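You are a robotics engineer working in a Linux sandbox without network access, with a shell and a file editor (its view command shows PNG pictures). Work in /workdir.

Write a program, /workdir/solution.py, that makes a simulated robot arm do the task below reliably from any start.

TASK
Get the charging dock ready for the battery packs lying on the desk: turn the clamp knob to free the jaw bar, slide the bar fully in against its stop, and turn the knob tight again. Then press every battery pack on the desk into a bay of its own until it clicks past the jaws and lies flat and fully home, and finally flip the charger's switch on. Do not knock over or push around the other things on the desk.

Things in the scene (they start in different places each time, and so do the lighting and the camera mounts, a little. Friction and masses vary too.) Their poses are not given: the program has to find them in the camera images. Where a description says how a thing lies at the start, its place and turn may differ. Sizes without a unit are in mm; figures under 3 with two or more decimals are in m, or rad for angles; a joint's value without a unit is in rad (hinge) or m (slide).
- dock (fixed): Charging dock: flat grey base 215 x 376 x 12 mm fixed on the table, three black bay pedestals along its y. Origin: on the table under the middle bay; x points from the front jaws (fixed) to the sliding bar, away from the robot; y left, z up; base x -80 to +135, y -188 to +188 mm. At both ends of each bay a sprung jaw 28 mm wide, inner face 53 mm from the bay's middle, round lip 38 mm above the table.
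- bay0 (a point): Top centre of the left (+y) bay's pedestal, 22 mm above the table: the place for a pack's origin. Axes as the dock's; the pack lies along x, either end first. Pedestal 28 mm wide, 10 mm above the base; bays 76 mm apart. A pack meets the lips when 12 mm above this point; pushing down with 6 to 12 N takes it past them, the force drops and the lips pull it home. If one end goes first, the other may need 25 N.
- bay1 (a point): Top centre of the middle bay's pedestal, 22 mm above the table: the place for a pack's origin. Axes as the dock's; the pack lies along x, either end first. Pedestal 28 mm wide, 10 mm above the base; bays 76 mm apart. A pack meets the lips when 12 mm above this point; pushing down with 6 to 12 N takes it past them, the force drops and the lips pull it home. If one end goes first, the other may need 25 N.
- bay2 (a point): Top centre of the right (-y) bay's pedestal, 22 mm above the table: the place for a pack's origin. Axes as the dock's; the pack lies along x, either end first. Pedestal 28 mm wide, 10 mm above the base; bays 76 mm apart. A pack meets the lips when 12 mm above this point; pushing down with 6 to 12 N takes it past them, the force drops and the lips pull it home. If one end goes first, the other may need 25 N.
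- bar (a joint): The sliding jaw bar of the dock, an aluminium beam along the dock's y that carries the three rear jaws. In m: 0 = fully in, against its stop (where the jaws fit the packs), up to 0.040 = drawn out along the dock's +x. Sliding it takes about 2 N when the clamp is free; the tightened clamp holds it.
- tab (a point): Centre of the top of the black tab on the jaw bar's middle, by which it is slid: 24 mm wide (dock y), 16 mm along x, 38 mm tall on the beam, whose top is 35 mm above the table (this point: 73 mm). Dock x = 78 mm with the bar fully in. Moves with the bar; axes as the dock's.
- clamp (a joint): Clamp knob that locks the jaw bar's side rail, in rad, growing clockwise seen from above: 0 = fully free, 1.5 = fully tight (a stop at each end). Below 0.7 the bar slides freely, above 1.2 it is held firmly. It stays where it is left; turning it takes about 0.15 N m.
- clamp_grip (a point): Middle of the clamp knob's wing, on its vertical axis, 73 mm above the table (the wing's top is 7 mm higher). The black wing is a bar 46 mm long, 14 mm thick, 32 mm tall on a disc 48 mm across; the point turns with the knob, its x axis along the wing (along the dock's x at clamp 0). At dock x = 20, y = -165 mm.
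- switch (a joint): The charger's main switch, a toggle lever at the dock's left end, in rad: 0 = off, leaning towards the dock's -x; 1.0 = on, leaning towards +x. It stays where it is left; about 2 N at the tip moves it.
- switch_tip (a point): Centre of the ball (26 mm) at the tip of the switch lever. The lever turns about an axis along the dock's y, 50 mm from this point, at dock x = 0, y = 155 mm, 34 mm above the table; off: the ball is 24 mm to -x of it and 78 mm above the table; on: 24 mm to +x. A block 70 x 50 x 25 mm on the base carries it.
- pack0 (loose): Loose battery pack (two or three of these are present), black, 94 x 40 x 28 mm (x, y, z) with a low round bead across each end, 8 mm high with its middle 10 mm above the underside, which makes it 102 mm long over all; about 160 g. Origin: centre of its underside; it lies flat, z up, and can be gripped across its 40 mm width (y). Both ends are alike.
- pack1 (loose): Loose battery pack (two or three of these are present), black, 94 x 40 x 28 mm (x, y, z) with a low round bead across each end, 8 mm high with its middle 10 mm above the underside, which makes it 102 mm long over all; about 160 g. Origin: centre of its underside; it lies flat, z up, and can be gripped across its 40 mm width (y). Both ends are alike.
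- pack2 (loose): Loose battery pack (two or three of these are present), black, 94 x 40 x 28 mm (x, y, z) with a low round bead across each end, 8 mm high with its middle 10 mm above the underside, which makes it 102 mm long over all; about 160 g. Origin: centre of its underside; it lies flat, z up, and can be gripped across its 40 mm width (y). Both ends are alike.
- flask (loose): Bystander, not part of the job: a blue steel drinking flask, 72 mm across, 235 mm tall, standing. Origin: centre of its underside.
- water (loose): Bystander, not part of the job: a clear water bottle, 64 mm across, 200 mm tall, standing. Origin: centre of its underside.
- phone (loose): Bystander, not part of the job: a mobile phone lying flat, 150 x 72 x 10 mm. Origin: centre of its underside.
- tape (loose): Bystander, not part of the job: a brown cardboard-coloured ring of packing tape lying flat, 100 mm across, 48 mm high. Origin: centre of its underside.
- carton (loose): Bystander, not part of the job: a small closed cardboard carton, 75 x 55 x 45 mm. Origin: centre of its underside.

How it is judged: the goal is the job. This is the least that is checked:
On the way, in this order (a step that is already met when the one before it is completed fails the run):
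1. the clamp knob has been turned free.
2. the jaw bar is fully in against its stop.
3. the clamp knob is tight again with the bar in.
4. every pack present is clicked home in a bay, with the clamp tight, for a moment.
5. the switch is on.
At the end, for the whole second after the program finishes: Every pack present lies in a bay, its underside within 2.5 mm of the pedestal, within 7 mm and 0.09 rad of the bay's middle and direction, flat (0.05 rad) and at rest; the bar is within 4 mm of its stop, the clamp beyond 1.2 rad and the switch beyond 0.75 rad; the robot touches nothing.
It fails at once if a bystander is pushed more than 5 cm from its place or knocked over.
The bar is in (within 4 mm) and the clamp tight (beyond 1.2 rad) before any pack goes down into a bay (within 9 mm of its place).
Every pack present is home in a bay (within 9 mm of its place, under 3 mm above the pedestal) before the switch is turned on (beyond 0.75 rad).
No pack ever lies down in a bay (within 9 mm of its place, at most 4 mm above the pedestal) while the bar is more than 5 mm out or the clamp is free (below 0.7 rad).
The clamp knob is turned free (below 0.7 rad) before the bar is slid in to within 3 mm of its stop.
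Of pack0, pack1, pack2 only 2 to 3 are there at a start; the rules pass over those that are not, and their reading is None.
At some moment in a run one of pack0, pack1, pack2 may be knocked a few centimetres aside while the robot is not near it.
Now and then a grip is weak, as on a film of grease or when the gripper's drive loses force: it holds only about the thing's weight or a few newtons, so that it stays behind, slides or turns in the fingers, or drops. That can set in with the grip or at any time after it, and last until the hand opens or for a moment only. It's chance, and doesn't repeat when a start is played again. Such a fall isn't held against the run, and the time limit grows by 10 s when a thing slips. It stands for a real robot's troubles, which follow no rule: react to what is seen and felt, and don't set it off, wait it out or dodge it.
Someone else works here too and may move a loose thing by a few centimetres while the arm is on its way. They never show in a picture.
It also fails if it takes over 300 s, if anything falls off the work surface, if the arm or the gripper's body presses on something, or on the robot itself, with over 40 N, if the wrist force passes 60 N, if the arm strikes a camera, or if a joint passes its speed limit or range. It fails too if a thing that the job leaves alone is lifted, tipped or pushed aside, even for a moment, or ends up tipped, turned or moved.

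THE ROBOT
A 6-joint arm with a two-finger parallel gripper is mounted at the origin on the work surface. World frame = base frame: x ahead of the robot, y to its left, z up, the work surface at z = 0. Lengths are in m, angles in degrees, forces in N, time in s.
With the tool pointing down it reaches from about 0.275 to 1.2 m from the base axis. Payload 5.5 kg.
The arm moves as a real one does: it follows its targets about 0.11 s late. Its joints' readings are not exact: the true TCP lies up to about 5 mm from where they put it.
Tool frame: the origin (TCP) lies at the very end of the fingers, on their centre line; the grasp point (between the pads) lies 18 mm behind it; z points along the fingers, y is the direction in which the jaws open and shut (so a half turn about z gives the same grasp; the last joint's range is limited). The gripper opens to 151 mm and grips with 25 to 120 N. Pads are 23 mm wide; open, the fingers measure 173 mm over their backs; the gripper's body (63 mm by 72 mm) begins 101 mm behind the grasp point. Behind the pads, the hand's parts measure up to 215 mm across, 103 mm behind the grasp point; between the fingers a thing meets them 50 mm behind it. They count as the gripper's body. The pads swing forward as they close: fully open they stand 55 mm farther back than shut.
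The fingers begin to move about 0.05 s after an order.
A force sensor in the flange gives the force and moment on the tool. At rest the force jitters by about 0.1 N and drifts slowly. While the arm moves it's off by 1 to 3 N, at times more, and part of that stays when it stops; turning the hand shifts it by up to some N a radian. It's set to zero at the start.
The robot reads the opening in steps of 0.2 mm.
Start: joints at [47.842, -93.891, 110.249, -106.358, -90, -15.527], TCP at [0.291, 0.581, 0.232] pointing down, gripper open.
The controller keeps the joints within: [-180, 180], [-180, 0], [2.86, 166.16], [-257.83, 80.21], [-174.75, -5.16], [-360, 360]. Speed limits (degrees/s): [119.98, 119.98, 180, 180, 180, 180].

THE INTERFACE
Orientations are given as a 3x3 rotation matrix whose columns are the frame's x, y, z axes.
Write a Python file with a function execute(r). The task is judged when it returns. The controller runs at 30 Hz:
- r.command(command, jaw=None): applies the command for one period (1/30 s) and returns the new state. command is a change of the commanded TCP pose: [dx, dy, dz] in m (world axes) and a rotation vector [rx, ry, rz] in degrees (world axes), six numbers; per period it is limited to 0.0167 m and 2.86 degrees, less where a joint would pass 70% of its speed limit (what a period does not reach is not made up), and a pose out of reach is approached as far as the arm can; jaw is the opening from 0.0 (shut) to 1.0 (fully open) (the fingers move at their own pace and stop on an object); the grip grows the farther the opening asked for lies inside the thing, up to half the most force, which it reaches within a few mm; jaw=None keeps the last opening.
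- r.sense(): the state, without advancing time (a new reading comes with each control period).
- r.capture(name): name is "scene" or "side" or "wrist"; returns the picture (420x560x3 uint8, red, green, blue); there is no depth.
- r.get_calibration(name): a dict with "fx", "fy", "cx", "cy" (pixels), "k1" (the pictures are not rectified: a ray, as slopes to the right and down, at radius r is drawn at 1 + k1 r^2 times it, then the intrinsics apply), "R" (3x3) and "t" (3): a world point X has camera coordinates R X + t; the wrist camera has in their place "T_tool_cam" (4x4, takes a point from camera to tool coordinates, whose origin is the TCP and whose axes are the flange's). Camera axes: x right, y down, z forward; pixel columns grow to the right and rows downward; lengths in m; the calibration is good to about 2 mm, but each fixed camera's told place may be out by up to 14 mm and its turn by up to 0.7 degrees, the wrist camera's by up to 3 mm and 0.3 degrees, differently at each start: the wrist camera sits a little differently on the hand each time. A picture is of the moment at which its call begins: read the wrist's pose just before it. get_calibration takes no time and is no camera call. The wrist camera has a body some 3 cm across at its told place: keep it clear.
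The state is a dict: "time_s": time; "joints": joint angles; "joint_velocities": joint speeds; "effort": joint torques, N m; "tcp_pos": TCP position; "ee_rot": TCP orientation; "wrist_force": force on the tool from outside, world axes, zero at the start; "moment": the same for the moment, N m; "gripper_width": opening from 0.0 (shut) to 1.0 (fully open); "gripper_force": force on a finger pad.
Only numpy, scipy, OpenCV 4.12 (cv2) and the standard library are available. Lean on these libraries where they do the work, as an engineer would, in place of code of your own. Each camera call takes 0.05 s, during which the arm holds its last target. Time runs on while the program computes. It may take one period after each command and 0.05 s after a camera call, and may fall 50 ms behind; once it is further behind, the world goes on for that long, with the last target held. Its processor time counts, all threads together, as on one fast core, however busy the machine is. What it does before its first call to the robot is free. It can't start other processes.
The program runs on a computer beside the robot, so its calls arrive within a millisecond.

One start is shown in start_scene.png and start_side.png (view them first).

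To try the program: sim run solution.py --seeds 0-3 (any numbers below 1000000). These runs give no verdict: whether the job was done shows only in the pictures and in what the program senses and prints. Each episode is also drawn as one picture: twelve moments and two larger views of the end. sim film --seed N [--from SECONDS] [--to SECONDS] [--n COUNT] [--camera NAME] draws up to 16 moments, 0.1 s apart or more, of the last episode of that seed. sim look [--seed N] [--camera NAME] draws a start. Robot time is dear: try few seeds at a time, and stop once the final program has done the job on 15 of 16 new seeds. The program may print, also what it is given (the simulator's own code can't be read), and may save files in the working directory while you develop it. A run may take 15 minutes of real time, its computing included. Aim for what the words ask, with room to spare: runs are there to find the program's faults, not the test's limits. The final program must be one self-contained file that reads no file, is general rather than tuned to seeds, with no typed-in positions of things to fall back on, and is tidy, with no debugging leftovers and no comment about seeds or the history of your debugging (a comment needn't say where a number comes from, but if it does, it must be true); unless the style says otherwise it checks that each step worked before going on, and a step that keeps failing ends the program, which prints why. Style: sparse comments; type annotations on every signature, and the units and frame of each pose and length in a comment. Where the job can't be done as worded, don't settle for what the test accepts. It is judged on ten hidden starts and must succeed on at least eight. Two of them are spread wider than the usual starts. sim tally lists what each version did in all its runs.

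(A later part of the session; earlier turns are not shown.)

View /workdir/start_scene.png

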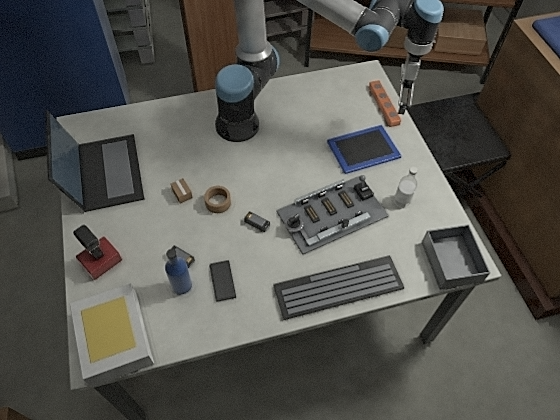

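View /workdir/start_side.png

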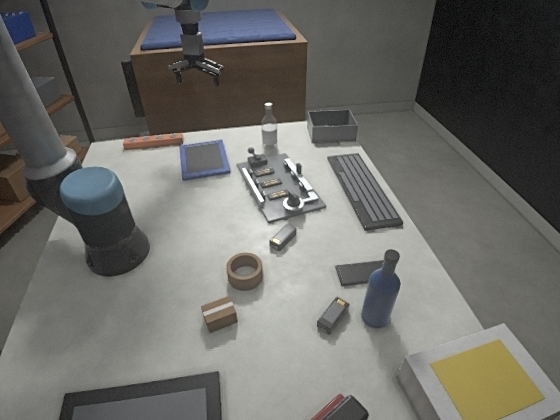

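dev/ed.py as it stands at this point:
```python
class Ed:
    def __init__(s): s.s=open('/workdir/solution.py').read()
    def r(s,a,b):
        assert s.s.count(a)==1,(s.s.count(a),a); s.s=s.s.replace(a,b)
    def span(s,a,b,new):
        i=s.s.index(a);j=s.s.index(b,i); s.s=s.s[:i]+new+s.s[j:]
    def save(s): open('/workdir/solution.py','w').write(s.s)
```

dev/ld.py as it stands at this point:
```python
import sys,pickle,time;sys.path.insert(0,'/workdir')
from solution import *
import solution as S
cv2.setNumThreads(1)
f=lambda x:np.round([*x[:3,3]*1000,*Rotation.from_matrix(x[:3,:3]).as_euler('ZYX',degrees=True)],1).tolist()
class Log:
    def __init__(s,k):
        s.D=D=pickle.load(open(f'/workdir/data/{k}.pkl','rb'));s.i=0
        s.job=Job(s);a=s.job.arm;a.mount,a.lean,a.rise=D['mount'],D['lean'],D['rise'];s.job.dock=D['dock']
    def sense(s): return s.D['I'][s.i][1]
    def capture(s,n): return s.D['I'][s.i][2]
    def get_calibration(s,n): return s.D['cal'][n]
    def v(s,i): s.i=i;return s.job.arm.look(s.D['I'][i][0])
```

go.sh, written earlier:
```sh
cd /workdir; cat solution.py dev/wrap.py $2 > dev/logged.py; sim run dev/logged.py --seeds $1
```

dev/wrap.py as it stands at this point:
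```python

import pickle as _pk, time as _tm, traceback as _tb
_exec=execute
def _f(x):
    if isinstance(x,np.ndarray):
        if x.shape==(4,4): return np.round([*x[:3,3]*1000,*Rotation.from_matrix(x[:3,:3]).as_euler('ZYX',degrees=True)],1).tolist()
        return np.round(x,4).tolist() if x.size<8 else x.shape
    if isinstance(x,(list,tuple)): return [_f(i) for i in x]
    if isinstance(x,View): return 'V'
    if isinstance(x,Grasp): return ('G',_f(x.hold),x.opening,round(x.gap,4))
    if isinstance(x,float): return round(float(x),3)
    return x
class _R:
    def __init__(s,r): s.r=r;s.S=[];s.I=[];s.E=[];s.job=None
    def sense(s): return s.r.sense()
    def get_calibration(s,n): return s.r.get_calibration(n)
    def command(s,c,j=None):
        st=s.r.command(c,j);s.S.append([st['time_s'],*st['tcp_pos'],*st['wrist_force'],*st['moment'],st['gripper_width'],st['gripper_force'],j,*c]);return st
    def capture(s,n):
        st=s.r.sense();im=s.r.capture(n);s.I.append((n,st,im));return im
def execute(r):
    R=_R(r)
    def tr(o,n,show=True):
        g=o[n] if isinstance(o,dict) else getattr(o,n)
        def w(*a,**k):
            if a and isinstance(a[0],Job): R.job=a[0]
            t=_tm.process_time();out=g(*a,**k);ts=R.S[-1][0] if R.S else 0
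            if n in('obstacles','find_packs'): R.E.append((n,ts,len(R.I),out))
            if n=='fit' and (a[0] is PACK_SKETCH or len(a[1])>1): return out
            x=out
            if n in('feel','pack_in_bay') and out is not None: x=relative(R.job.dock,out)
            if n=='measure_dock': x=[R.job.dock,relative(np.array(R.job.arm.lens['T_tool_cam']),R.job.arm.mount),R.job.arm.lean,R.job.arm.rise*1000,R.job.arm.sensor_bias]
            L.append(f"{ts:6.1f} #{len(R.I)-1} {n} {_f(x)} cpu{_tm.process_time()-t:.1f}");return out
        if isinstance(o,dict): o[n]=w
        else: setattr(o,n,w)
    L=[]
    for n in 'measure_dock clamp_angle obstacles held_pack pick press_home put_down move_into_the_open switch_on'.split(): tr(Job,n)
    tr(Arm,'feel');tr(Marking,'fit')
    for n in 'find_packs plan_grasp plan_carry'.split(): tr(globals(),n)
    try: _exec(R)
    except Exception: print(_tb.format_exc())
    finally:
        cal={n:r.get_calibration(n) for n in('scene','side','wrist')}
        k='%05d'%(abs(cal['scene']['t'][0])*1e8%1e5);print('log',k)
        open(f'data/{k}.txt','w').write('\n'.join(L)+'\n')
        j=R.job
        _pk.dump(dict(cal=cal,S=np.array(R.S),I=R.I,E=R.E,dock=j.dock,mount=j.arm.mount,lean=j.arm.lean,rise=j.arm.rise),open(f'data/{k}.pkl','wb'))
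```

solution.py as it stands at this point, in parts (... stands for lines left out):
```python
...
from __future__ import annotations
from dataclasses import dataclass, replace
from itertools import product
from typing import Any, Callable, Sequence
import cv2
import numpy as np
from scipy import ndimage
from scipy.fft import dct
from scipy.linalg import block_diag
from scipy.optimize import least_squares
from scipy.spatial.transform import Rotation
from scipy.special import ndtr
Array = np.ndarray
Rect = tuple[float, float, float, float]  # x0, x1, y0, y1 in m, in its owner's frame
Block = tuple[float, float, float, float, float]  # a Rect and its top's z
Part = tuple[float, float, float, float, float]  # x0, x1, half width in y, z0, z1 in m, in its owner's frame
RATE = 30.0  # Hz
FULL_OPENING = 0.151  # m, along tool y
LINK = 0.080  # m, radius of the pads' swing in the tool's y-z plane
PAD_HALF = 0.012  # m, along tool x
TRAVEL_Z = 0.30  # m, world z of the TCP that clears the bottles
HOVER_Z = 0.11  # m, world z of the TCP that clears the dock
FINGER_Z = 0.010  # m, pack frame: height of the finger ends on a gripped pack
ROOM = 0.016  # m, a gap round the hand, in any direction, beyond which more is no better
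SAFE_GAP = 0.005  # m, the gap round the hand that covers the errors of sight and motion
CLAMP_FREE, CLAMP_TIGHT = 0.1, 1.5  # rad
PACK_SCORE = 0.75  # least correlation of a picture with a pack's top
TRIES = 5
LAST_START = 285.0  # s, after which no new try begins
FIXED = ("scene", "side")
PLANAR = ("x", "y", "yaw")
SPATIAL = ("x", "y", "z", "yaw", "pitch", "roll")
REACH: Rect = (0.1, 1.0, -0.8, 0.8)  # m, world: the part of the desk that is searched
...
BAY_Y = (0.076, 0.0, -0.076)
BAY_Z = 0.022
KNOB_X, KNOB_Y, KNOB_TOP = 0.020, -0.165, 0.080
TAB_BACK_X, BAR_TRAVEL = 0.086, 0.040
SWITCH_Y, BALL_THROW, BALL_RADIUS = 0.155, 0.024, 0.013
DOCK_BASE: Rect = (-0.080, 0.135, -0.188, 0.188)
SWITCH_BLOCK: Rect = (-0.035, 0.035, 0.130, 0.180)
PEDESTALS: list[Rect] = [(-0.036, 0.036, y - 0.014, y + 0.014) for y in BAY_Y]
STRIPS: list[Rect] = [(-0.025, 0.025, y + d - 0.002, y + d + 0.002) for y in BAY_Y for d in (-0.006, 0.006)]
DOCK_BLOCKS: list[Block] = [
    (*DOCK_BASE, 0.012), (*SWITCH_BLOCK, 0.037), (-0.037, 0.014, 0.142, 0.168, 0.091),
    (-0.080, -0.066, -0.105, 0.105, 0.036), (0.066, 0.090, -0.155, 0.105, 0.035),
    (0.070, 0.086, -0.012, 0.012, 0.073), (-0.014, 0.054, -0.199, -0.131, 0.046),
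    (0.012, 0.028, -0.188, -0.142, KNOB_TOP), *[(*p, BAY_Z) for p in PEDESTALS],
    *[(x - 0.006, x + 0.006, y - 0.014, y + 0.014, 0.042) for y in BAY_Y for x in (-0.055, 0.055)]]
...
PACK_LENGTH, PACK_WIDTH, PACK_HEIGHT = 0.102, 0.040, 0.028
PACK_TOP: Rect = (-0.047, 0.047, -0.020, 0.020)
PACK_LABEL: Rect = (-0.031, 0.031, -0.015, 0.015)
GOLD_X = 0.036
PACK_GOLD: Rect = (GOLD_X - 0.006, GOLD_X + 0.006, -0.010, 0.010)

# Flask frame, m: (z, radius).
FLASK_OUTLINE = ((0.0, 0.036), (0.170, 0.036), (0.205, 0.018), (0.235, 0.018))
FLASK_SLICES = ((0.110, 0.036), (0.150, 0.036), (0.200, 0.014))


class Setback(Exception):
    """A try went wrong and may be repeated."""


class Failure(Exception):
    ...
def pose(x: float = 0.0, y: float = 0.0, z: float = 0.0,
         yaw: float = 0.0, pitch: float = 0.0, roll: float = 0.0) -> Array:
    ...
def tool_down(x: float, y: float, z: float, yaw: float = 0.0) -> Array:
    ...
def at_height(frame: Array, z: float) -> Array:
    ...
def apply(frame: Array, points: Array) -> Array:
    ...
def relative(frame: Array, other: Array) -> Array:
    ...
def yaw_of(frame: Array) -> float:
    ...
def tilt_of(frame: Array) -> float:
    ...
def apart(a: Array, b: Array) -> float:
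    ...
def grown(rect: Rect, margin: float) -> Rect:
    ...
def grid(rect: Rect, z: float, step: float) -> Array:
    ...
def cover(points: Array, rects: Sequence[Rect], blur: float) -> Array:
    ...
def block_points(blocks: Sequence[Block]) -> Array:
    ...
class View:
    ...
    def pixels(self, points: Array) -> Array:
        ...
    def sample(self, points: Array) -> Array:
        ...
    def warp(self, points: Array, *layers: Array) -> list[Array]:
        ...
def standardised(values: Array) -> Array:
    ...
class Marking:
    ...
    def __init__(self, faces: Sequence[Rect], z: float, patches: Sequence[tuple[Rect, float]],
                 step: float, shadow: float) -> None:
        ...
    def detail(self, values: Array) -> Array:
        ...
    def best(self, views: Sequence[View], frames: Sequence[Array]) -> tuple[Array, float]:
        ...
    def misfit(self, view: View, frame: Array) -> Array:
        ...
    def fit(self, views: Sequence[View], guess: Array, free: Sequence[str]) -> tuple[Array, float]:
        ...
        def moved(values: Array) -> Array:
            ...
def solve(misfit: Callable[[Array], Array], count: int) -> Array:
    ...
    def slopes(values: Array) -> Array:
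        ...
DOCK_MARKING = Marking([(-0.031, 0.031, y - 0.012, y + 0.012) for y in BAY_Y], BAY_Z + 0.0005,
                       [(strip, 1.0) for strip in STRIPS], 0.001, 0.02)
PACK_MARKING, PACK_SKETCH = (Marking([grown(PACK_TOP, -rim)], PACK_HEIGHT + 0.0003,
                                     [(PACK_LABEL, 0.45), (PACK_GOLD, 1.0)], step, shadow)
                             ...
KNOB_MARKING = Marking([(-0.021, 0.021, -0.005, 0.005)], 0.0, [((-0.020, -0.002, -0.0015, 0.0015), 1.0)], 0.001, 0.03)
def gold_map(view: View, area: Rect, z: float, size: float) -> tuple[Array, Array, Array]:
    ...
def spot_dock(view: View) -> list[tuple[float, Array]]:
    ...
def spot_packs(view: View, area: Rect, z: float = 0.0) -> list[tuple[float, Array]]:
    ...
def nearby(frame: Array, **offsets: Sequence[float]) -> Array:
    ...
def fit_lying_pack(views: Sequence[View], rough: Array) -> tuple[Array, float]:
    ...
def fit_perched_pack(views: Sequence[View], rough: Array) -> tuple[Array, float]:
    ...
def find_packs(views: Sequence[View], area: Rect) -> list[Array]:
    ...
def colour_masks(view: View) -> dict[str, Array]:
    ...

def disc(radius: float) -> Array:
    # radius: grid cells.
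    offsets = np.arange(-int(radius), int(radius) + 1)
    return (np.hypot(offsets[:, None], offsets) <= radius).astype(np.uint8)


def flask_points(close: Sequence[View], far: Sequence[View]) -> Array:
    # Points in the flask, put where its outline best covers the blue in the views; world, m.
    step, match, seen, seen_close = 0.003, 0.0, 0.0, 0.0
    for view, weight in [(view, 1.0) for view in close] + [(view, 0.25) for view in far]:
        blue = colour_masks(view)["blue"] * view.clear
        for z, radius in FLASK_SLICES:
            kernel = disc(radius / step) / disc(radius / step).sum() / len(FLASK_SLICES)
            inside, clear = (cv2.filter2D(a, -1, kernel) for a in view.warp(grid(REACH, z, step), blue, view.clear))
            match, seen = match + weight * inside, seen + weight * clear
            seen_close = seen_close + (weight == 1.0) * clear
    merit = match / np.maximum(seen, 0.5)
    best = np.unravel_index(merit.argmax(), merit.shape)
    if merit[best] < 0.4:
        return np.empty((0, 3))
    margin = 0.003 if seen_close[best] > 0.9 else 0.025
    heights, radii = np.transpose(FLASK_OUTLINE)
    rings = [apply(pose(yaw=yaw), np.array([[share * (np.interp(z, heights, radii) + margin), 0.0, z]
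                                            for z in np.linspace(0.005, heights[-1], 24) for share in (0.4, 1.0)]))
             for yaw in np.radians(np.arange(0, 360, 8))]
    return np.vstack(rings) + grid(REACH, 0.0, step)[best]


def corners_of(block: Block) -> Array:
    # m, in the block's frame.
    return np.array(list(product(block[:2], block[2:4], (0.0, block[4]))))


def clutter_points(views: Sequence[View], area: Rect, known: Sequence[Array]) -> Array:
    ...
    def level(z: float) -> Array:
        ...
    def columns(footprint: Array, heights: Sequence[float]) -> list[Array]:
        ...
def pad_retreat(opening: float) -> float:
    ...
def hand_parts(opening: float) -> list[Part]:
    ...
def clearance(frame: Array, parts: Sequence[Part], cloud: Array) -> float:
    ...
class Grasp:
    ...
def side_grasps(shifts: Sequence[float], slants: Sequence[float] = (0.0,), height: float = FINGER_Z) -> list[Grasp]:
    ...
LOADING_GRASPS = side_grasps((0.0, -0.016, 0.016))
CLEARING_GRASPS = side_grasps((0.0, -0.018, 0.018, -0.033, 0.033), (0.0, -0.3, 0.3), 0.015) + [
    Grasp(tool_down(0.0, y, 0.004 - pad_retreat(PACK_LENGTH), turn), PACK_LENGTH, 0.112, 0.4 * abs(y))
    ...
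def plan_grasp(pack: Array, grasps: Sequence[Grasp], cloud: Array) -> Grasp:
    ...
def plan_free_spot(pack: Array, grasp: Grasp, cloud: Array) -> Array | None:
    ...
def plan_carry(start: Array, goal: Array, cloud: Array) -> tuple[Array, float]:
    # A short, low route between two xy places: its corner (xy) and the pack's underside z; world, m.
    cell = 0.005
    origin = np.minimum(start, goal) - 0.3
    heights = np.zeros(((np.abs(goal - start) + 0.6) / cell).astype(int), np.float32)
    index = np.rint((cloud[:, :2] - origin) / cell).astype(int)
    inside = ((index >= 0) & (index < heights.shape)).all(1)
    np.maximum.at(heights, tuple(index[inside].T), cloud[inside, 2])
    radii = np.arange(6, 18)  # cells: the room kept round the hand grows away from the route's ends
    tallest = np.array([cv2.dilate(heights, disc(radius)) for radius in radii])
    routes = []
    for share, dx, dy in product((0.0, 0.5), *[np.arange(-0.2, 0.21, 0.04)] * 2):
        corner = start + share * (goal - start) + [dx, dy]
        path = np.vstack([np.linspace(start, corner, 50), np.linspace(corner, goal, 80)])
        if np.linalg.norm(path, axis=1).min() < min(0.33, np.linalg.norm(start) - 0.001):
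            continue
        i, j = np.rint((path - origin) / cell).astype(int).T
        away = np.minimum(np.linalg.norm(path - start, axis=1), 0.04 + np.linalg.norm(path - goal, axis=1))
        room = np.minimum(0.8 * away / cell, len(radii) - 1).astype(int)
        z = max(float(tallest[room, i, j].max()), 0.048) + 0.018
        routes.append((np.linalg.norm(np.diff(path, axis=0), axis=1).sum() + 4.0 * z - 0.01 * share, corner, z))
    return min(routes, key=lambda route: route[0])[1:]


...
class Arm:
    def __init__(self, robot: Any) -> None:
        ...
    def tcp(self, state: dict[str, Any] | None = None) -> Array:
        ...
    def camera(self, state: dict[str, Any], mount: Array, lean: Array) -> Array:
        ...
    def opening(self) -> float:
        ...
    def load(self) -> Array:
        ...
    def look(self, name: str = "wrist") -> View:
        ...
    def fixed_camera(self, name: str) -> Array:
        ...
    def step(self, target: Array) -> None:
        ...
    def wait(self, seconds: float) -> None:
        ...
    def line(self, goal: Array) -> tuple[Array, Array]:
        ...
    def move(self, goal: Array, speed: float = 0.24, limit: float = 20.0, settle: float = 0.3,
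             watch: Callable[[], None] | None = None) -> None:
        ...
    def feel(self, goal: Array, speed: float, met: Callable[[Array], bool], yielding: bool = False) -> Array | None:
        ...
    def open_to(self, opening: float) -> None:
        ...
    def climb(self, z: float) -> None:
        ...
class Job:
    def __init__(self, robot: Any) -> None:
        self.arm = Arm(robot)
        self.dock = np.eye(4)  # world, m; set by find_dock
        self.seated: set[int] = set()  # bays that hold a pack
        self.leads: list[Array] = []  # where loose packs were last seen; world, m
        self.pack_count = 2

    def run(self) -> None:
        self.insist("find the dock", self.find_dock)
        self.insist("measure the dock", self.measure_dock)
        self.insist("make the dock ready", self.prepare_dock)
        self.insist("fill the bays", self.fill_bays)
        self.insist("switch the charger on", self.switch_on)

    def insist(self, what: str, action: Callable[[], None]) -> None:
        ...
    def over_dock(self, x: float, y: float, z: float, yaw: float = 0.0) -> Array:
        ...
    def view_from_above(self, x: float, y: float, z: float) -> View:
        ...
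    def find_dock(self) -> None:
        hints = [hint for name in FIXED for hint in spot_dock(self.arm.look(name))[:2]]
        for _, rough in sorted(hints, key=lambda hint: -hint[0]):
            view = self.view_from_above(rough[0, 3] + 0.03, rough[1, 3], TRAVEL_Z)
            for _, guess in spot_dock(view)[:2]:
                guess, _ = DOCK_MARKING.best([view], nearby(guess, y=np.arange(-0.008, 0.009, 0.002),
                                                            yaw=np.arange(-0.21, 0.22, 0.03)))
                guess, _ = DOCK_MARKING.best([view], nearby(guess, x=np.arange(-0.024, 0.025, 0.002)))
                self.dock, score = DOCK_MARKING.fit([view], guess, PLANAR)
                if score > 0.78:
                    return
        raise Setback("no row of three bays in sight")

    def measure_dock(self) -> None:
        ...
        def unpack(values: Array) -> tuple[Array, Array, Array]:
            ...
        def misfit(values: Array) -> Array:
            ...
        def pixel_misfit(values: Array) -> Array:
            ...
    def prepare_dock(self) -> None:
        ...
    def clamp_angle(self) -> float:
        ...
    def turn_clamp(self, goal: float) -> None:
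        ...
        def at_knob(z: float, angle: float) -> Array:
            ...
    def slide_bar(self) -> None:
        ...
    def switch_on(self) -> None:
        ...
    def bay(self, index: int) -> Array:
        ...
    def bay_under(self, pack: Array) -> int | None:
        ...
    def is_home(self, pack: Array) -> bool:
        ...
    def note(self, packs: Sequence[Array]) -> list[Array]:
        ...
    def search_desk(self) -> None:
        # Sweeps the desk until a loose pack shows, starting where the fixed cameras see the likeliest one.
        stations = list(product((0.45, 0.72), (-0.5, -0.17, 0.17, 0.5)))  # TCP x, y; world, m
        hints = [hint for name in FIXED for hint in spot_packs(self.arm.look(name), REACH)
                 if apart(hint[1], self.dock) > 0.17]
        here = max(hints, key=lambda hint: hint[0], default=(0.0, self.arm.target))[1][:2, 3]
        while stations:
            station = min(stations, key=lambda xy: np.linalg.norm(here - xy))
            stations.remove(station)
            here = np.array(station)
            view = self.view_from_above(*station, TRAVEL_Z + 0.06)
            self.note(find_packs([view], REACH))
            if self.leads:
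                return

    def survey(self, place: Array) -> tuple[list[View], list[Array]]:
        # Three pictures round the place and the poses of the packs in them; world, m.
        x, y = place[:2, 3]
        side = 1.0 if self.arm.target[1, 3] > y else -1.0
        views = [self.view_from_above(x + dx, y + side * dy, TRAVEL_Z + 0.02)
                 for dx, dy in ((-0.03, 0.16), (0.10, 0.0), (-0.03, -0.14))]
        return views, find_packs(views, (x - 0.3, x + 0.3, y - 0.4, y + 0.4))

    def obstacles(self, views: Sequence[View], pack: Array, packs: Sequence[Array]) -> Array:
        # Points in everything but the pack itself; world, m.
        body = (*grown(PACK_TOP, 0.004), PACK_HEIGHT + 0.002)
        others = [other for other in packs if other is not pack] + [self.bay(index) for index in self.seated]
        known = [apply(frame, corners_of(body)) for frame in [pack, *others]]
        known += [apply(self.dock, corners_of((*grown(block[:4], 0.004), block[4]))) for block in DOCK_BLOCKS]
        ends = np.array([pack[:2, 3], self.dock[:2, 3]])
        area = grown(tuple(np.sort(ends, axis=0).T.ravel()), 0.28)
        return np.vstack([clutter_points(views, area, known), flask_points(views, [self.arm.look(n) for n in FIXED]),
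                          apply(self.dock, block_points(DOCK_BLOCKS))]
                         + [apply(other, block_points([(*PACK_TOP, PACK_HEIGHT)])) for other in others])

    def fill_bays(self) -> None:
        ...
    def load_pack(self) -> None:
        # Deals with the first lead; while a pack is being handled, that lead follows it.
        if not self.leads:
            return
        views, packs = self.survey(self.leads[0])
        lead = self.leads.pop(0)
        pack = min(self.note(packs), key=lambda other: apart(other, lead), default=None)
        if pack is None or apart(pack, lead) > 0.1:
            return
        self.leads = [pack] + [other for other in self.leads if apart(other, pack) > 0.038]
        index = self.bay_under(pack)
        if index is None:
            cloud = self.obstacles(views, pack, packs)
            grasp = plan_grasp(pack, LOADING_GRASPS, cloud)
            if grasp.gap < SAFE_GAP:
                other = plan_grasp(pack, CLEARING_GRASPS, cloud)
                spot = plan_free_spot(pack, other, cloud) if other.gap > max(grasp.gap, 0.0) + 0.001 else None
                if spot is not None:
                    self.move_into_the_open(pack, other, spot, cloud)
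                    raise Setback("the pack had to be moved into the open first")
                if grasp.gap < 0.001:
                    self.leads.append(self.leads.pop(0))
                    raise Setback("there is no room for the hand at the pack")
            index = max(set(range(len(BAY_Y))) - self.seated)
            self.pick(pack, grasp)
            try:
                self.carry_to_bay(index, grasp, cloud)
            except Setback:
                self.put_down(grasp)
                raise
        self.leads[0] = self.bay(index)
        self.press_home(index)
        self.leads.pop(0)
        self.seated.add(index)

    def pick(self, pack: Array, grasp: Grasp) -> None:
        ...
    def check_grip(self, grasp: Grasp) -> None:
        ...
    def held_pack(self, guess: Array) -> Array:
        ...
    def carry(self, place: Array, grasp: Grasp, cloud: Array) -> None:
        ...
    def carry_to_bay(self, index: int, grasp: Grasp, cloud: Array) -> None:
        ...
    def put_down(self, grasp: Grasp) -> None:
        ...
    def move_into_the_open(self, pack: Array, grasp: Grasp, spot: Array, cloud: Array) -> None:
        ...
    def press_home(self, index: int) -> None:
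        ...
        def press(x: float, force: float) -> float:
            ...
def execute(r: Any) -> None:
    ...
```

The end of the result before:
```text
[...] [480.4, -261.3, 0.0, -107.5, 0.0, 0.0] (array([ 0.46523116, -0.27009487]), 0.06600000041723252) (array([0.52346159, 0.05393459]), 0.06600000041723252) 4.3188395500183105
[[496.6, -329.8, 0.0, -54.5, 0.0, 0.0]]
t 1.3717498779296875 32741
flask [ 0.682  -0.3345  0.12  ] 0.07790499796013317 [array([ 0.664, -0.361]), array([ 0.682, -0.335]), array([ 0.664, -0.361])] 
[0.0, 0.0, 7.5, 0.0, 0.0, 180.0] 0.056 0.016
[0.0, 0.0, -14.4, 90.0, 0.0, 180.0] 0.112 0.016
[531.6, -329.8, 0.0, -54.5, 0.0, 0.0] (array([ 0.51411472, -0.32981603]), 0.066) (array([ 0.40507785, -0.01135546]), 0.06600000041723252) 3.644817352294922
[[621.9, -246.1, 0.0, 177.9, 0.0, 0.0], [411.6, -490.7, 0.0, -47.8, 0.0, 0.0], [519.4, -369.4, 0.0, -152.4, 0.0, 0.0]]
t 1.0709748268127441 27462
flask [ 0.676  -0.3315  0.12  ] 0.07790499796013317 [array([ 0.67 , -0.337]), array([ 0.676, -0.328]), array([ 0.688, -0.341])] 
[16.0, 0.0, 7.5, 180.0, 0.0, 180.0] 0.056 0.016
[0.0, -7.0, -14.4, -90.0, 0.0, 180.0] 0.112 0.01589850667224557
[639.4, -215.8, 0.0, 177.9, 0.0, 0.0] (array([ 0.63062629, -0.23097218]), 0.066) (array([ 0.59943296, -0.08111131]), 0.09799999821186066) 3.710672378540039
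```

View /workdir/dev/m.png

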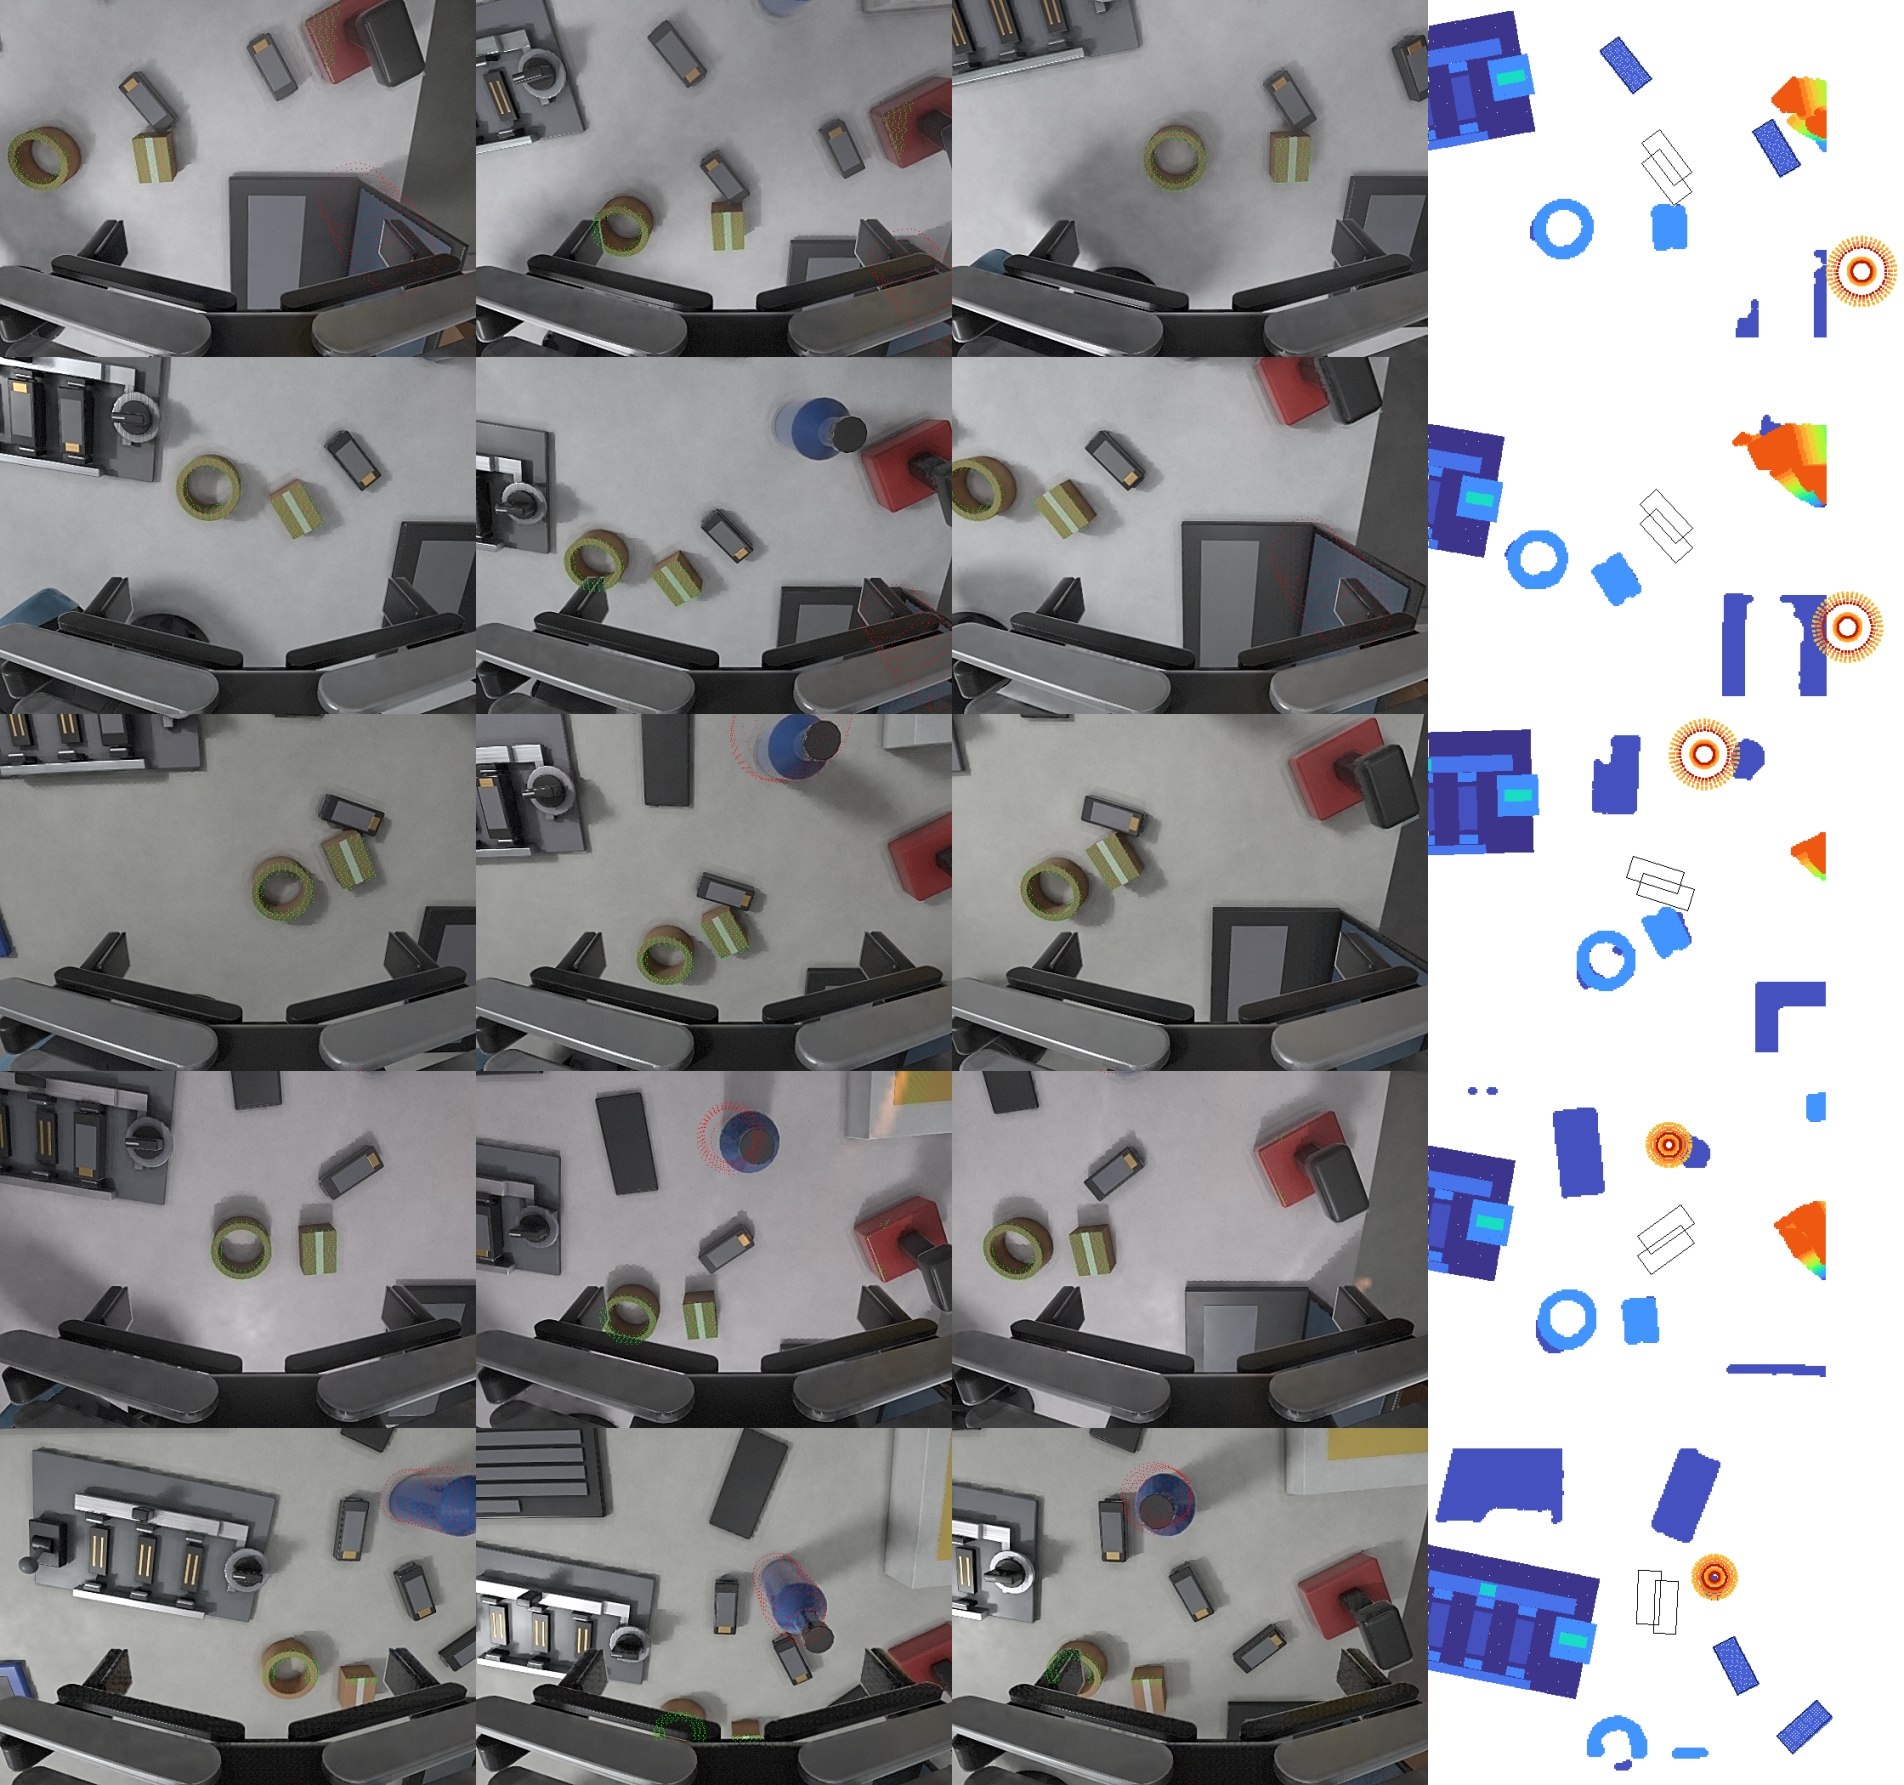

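```bash
cd /workdir/dev; export OPENBLAS_NUM_THREADS=1; python3 - <<'E'
from ed import Ed
e=Ed()
e.span("def flask_points(","def corners_of(",'''def spot_flask(views: Sequence[View]) -> Array | None:
    # Rough pose of the upright blue thing of the flask's width; world, m.
    step, merit = 0.006, 0.0
    for view in views:
        blue = colour_masks(view)["blue"].astype(np.float32)
        for z in (0.03, 0.08, 0.13, 0.17):
            seen = view.warp(grid(REACH, z, step), blue)[0]
            merit = merit + cv2.blur(seen, (9, 9)) - cv2.blur(seen, (27, 27))
    best = np.unravel_index(merit.argmax(), merit.shape)
    return pose(*grid(REACH, 0.0, step)[best]) if merit[best] > 1.0 else None


def fit_flask(views: Sequence[View], guess: Array) -> tuple[Array, float]:
    # The pose near the guess (world, m) at which least of the flask falls on bare desk in the
    # views, and how much more of it does at the guess.
    step, area, outside, seen = 0.002, grown((0.0, 0.0, 0.0, 0.0), 0.1), 0.0, 0.0
    for view in views:
        masks = colour_masks(view)
        bare = 1 - cv2.morphologyEx(masks["blue"] | masks["dark"], cv2.MORPH_CLOSE, disc(7))
        for z in (0.07, 0.11, 0.15, 0.21, 0.235):
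            kernel = disc(np.interp(z, *np.transpose(FLASK_OUTLINE)) / step)
            stray, clear = (cv2.filter2D(layer, -1, kernel / kernel.sum())
                            for layer in view.warp(apply(guess, grid(area, z, step)), bare * view.clear, view.clear))
            outside, seen = outside + stray, seen + clear
    share = ((outside + 0.5) / (seen + 1.0))[18:-18, 18:-18]
    best = np.unravel_index(share.argmin(), share.shape)
    middle = len(share) // 2
    return guess @ pose(*step * (np.array(best) - middle)), float(share[middle, middle] - share[best])


def flask_points() -> Array:
    # Points that fill the flask and 3 mm round it; m, in its frame.
    heights, radii = np.transpose(FLASK_OUTLINE)
    z, angle, share = np.meshgrid(np.linspace(0.0, heights[-1], 30), np.radians(np.arange(0, 360, 8)), (0.4, 1.0))
    radius = share * (np.interp(z, heights, radii) + 0.003)
    return np.stack([radius * np.cos(angle), radius * np.sin(angle), z], axis=-1).reshape(-1, 3)


''')
e.r("FLASK_SLICES = ((0.110, 0.036), (0.150, 0.036), (0.200, 0.014))\n","")
e.save()
E
python3 - <<'E'
from ld import *
o=[]
for k,ids in (('22496',(16,17,18)),('76967',(14,15,16)),('59832',(17,18,19)),('90679',(32,33,34)),('93148',(23,24,25))):
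    L=Log(k);t=time.time();g=spot_flask([L.v(0),L.v(1)]);vs=[L.v(i) for i in ids];T,d=fit_flask(vs,g);print(f(g),f(T),d,time.time()-t,[(f(a)[:2],round(b,2)) for a,b in [fit_flask([v],T) for v in vs]])
    r=[]
    for v in vs+[L.v(1)]:
        u=v.pixels(T[:3,3]+[0,0,.12]);M=np.array([[2,0,200-2*u[0]],[0,2,170-2*u[1]]])
        a=cv2.warpAffine(v.image[...,::-1].astype('u1'),M,(400,340))
        for z,rad in FLASK_OUTLINE:
            an=np.radians(np.arange(0,360,10))
            for q in v.pixels(T[:3,3]+np.stack([rad*np.cos(an),rad*np.sin(an),0*an+z],1)): cv2.circle(a,tuple(np.rint(M@[*q,1]).astype(int)),1,(0,0,255),-1)
        r.append(a)
    o.append(np.hstack(r))
cv2.imwrite('m.png',np.vstack(o[:4]))
E
```

View /workdir/dev/m.png

```text
[664.0, -330.0, 0.0, 0.0, 0.0, 0.0] [670.0, -338.0, 0.0, 0.0, 0.0, 0.0] 0.07532119750976562 0.2778162956237793 [([668.0, -350.0], 0.0), ([670.0, -338.0], 0.0), ([670.0, -340.0], 0.01)]
[664.0, -354.0, 0.0, 0.0, 0.0, 0.0] [678.0, -356.0, 0.0, 0.0, 0.0, 0.0] 0.19518429040908813 0.26419901847839355 [([674.0, -320.0], 0.12), ([678.0, -356.0], 0.0), ([682.0, -358.0], 0.02)]
[718.0, -384.0, 0.0, 0.0, 0.0, 0.0] [710.0, -396.0, 0.0, 0.0, 0.0, 0.0] 0.08804096281528473 0.27695250511169434 [([708.0, -364.0], 0.08), ([706.0, -402.0], 0.01), ([714.0, -396.0], 0.0)]
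[598.0, -414.0, 0.0, 0.0, 0.0, 0.0] [574.0, -448.0, 0.0, 0.0, 0.0, 0.0] 0.37580347061157227 0.3037993907928467 [([510.0, -512.0], 0.0), ([574.0, -448.0], 0.0), ([568.0, -460.0], 0.0)]
[682.0, -354.0, 0.0, 0.0, 0.0, 0.0] [672.0, -358.0, 0.0, 0.0, 0.0, 0.0] 0.055802688002586365 0.34067463874816895 [([624.0, -326.0], 0.0), ([672.0, -358.0], 0.0), ([624.0, -422.0], 0.0)]
```

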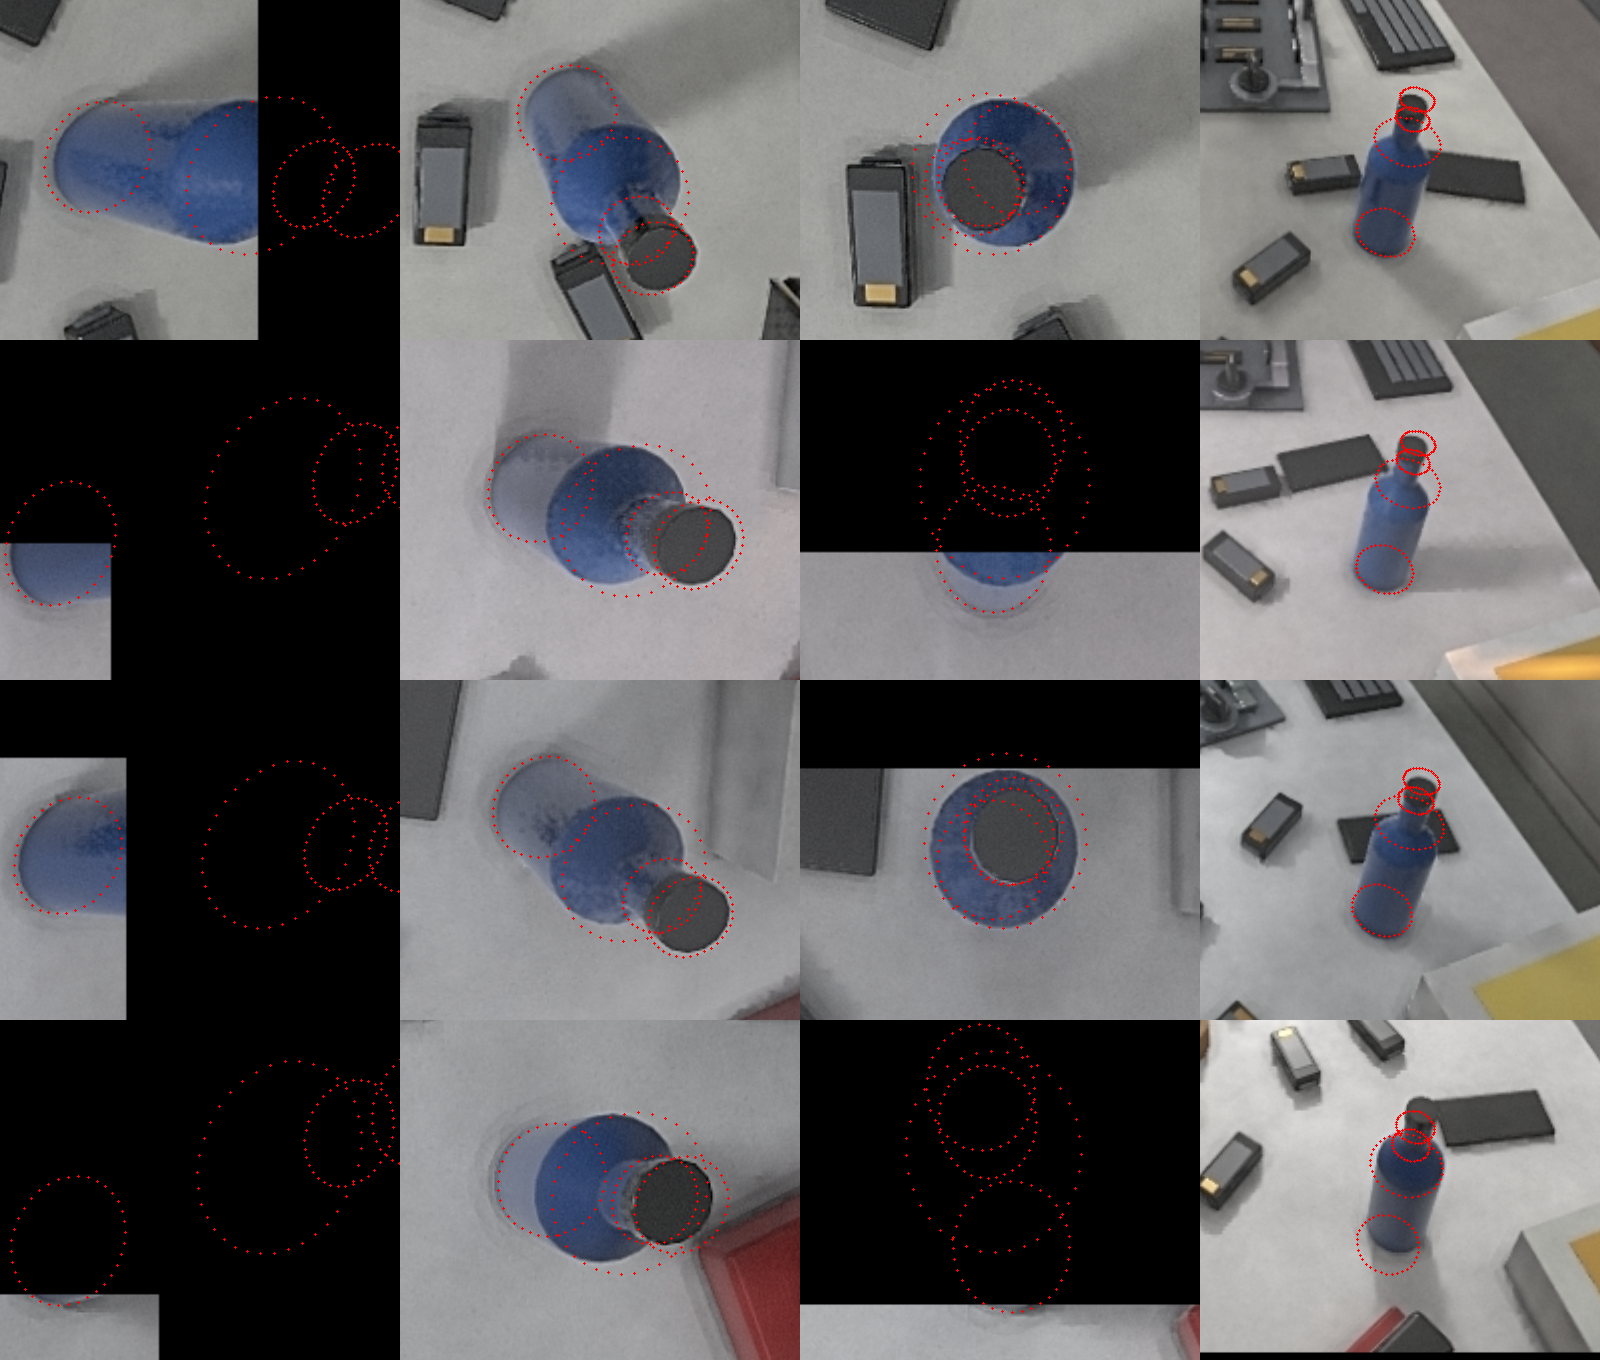

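```bash
cd /workdir/dev; python3 - <<'E'
from ed import Ed
e=Ed()
e.r("((0.0, 0.036), (0.170, 0.036), (0.205, 0.018), (0.235, 0.018))","((0.0, 0.036), (0.145, 0.036), (0.190, 0.017), (0.235, 0.017))")
e.r("(0.07, 0.11, 0.15, 0.21, 0.235)","(0.08, 0.11, 0.14, 0.22, 0.235)")
e.r("flask_points(views, [self.arm.look(n) for n in FIXED]),","apply(self.flask, flask_points()),")
e.r("-> Array | None:\n    # Rough pose of the upright","-> Array:\n    # Rough pose of the upright")
e.r("[best]) if merit[best] > 1.0 else None","[best])")
e.r("        self.seated: set","        self.flask = np.eye(4)  # world, m; set by find_flask\n        self.overview = [self.arm.look(name) for name in FIXED]\n        self.seated: set")
e.r("hints = [hint for name in FIXED for hint in spot_dock(self.arm.look(name))[:2]]","hints = [hint for view in self.overview for hint in spot_dock(view)[:2]]")
e.r('''        self.insist("fill the bays"''','''        self.insist("find the flask", lambda: self.find_flask(spot_flask(self.overview)))
        self.insist("fill the bays"''')
e.r("    def obstacles(",'''    def find_flask(self, guess: Array) -> None:
        # guess: world, m.
        views, packs = self.survey(guess)
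        self.flask, _ = fit_flask(views, guess)
        self.note(packs)

    def obstacles(''')
e.r('''            cloud = self.obstacles(views, pack, packs)
''','''            flask, gain = fit_flask(views, self.flask)
            if gain > 0.2:
                self.find_flask(flask)
            cloud = self.obstacles(views, pack, packs)
''')
e.span("        z = max(float(tallest","    return min(routes",'''        below = tallest[room, i, j]
        z = max(float(below.max()), 0.035) + 0.033
        length = np.linalg.norm(np.diff(path, axis=0), axis=1) @ (1.0 + 25.0 * below[1:])
        routes.append((length + 3.0 * z + (z > 0.15) - 0.01 * share, corner, z))
''')
e.r("# A short, low route between two xy places:","# A short, low route between two xy places, over bare desk if it can be:\n    #")
e.span("        # Sweeps the desk until","            view = self.view_from_above(*station",'''        # Sweeps the desk until a loose pack shows.
        stations = list(product((0.45, 0.72), (-0.5, -0.17, 0.17, 0.5)))  # TCP x, y; world, m
        while stations:
            station = min(stations, key=lambda xy: np.linalg.norm(self.arm.target[:2, 3] - xy) + 0.8 * xy[1])
            stations.remove(station)
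''')
e.save()
E
sed -i "s/'find_packs plan_grasp plan_carry'/'find_packs plan_grasp plan_carry fit_flask plan_free_spot'/; s/            x=out$/            if n=='plan_grasp' and len(a[1])==2: return out\n            x=out/" wrap.py; cd ..; time sh dev/go.sh 0-3
```

```text
seed 0: ran (150.02 s, 5.15 s of it while the program computed)
  peaks (forces smoothed over 0.04 s; joint_speed as a share of its limit): {'wrist_N': 28.36, 'joint_speed': 0.55}; upsets: ['pack0 knocked at 52.8 s']
  printed:
    106 s, trying to put a pack in its bay: the pack slipped out of the fingers
    Done: 3 packs are home and the charger is on.
    log 22496
seed 1: ran (136.3 s, 6.8 s of it while the program computed)
  peaks (forces smoothed over 0.04 s; joint_speed as a share of its limit): {'wrist_N': 29.38, 'joint_speed': 0.5}; upsets: ['pack1 knocked at 44.2 s']
  printed:
    85 s, trying to put a pack in its bay: the pack has slid in the fingers
    Done: 3 packs are home and the charger is on.
    log 59832
seed 2: ran (144.56 s, 6.88 s of it while the program computed)
  peaks (forces smoothed over 0.04 s; joint_speed as a share of its limit): {'wrist_N': 37.3, 'joint_speed': 0.49}; upsets: ['pack0 was moved 19 mm at 54.2 s', 'pack2 knocked at 69.5 s']
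  printed:
    110 s, trying to put a pack in its bay: the pack does not lie in line with its bay
    119 s, trying to put a pack in its bay: the pack does not lie in line with its bay
    127 s, trying to put a pack in its bay: the pack does not lie in line with its bay
    135 s, trying to put a pack in its bay: the pack does not lie in line with its bay
    143 s, trying to put a pack in its bay: the pack does not lie in line with its bay
    Stopped: could not put a pack in its bay: the pack does not lie in line with its bay.
    log 90679
seed 3: ran (135.47 s, 5.8 s of it while the program computed)
  peaks (forces smoothed over 0.04 s; joint_speed as a share of its limit): {'wrist_N': 47.06, 'joint_speed': 0.53}; upsets: ['pack0 was moved 25 mm at 4.2 s', 'pack1 knocked at 36.8 s']
  printed:
    84 s, trying to put a pack in its bay: the pack had to be moved into the open first
    Done: 2 packs are home and the charger is on.
    log 93148
seed 0 drawn, picture: /workdir/pics/film_14_0.png
seed 1 drawn, picture: /workdir/pics/film_14_1.png
seed 2 drawn, picture: /workdir/pics/film_14_2.png
seed 3 drawn, picture: /workdir/pics/film_14_3.png
4 run

real	4m26.848s
user	0m0.047s
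sys	0m0.015s
```

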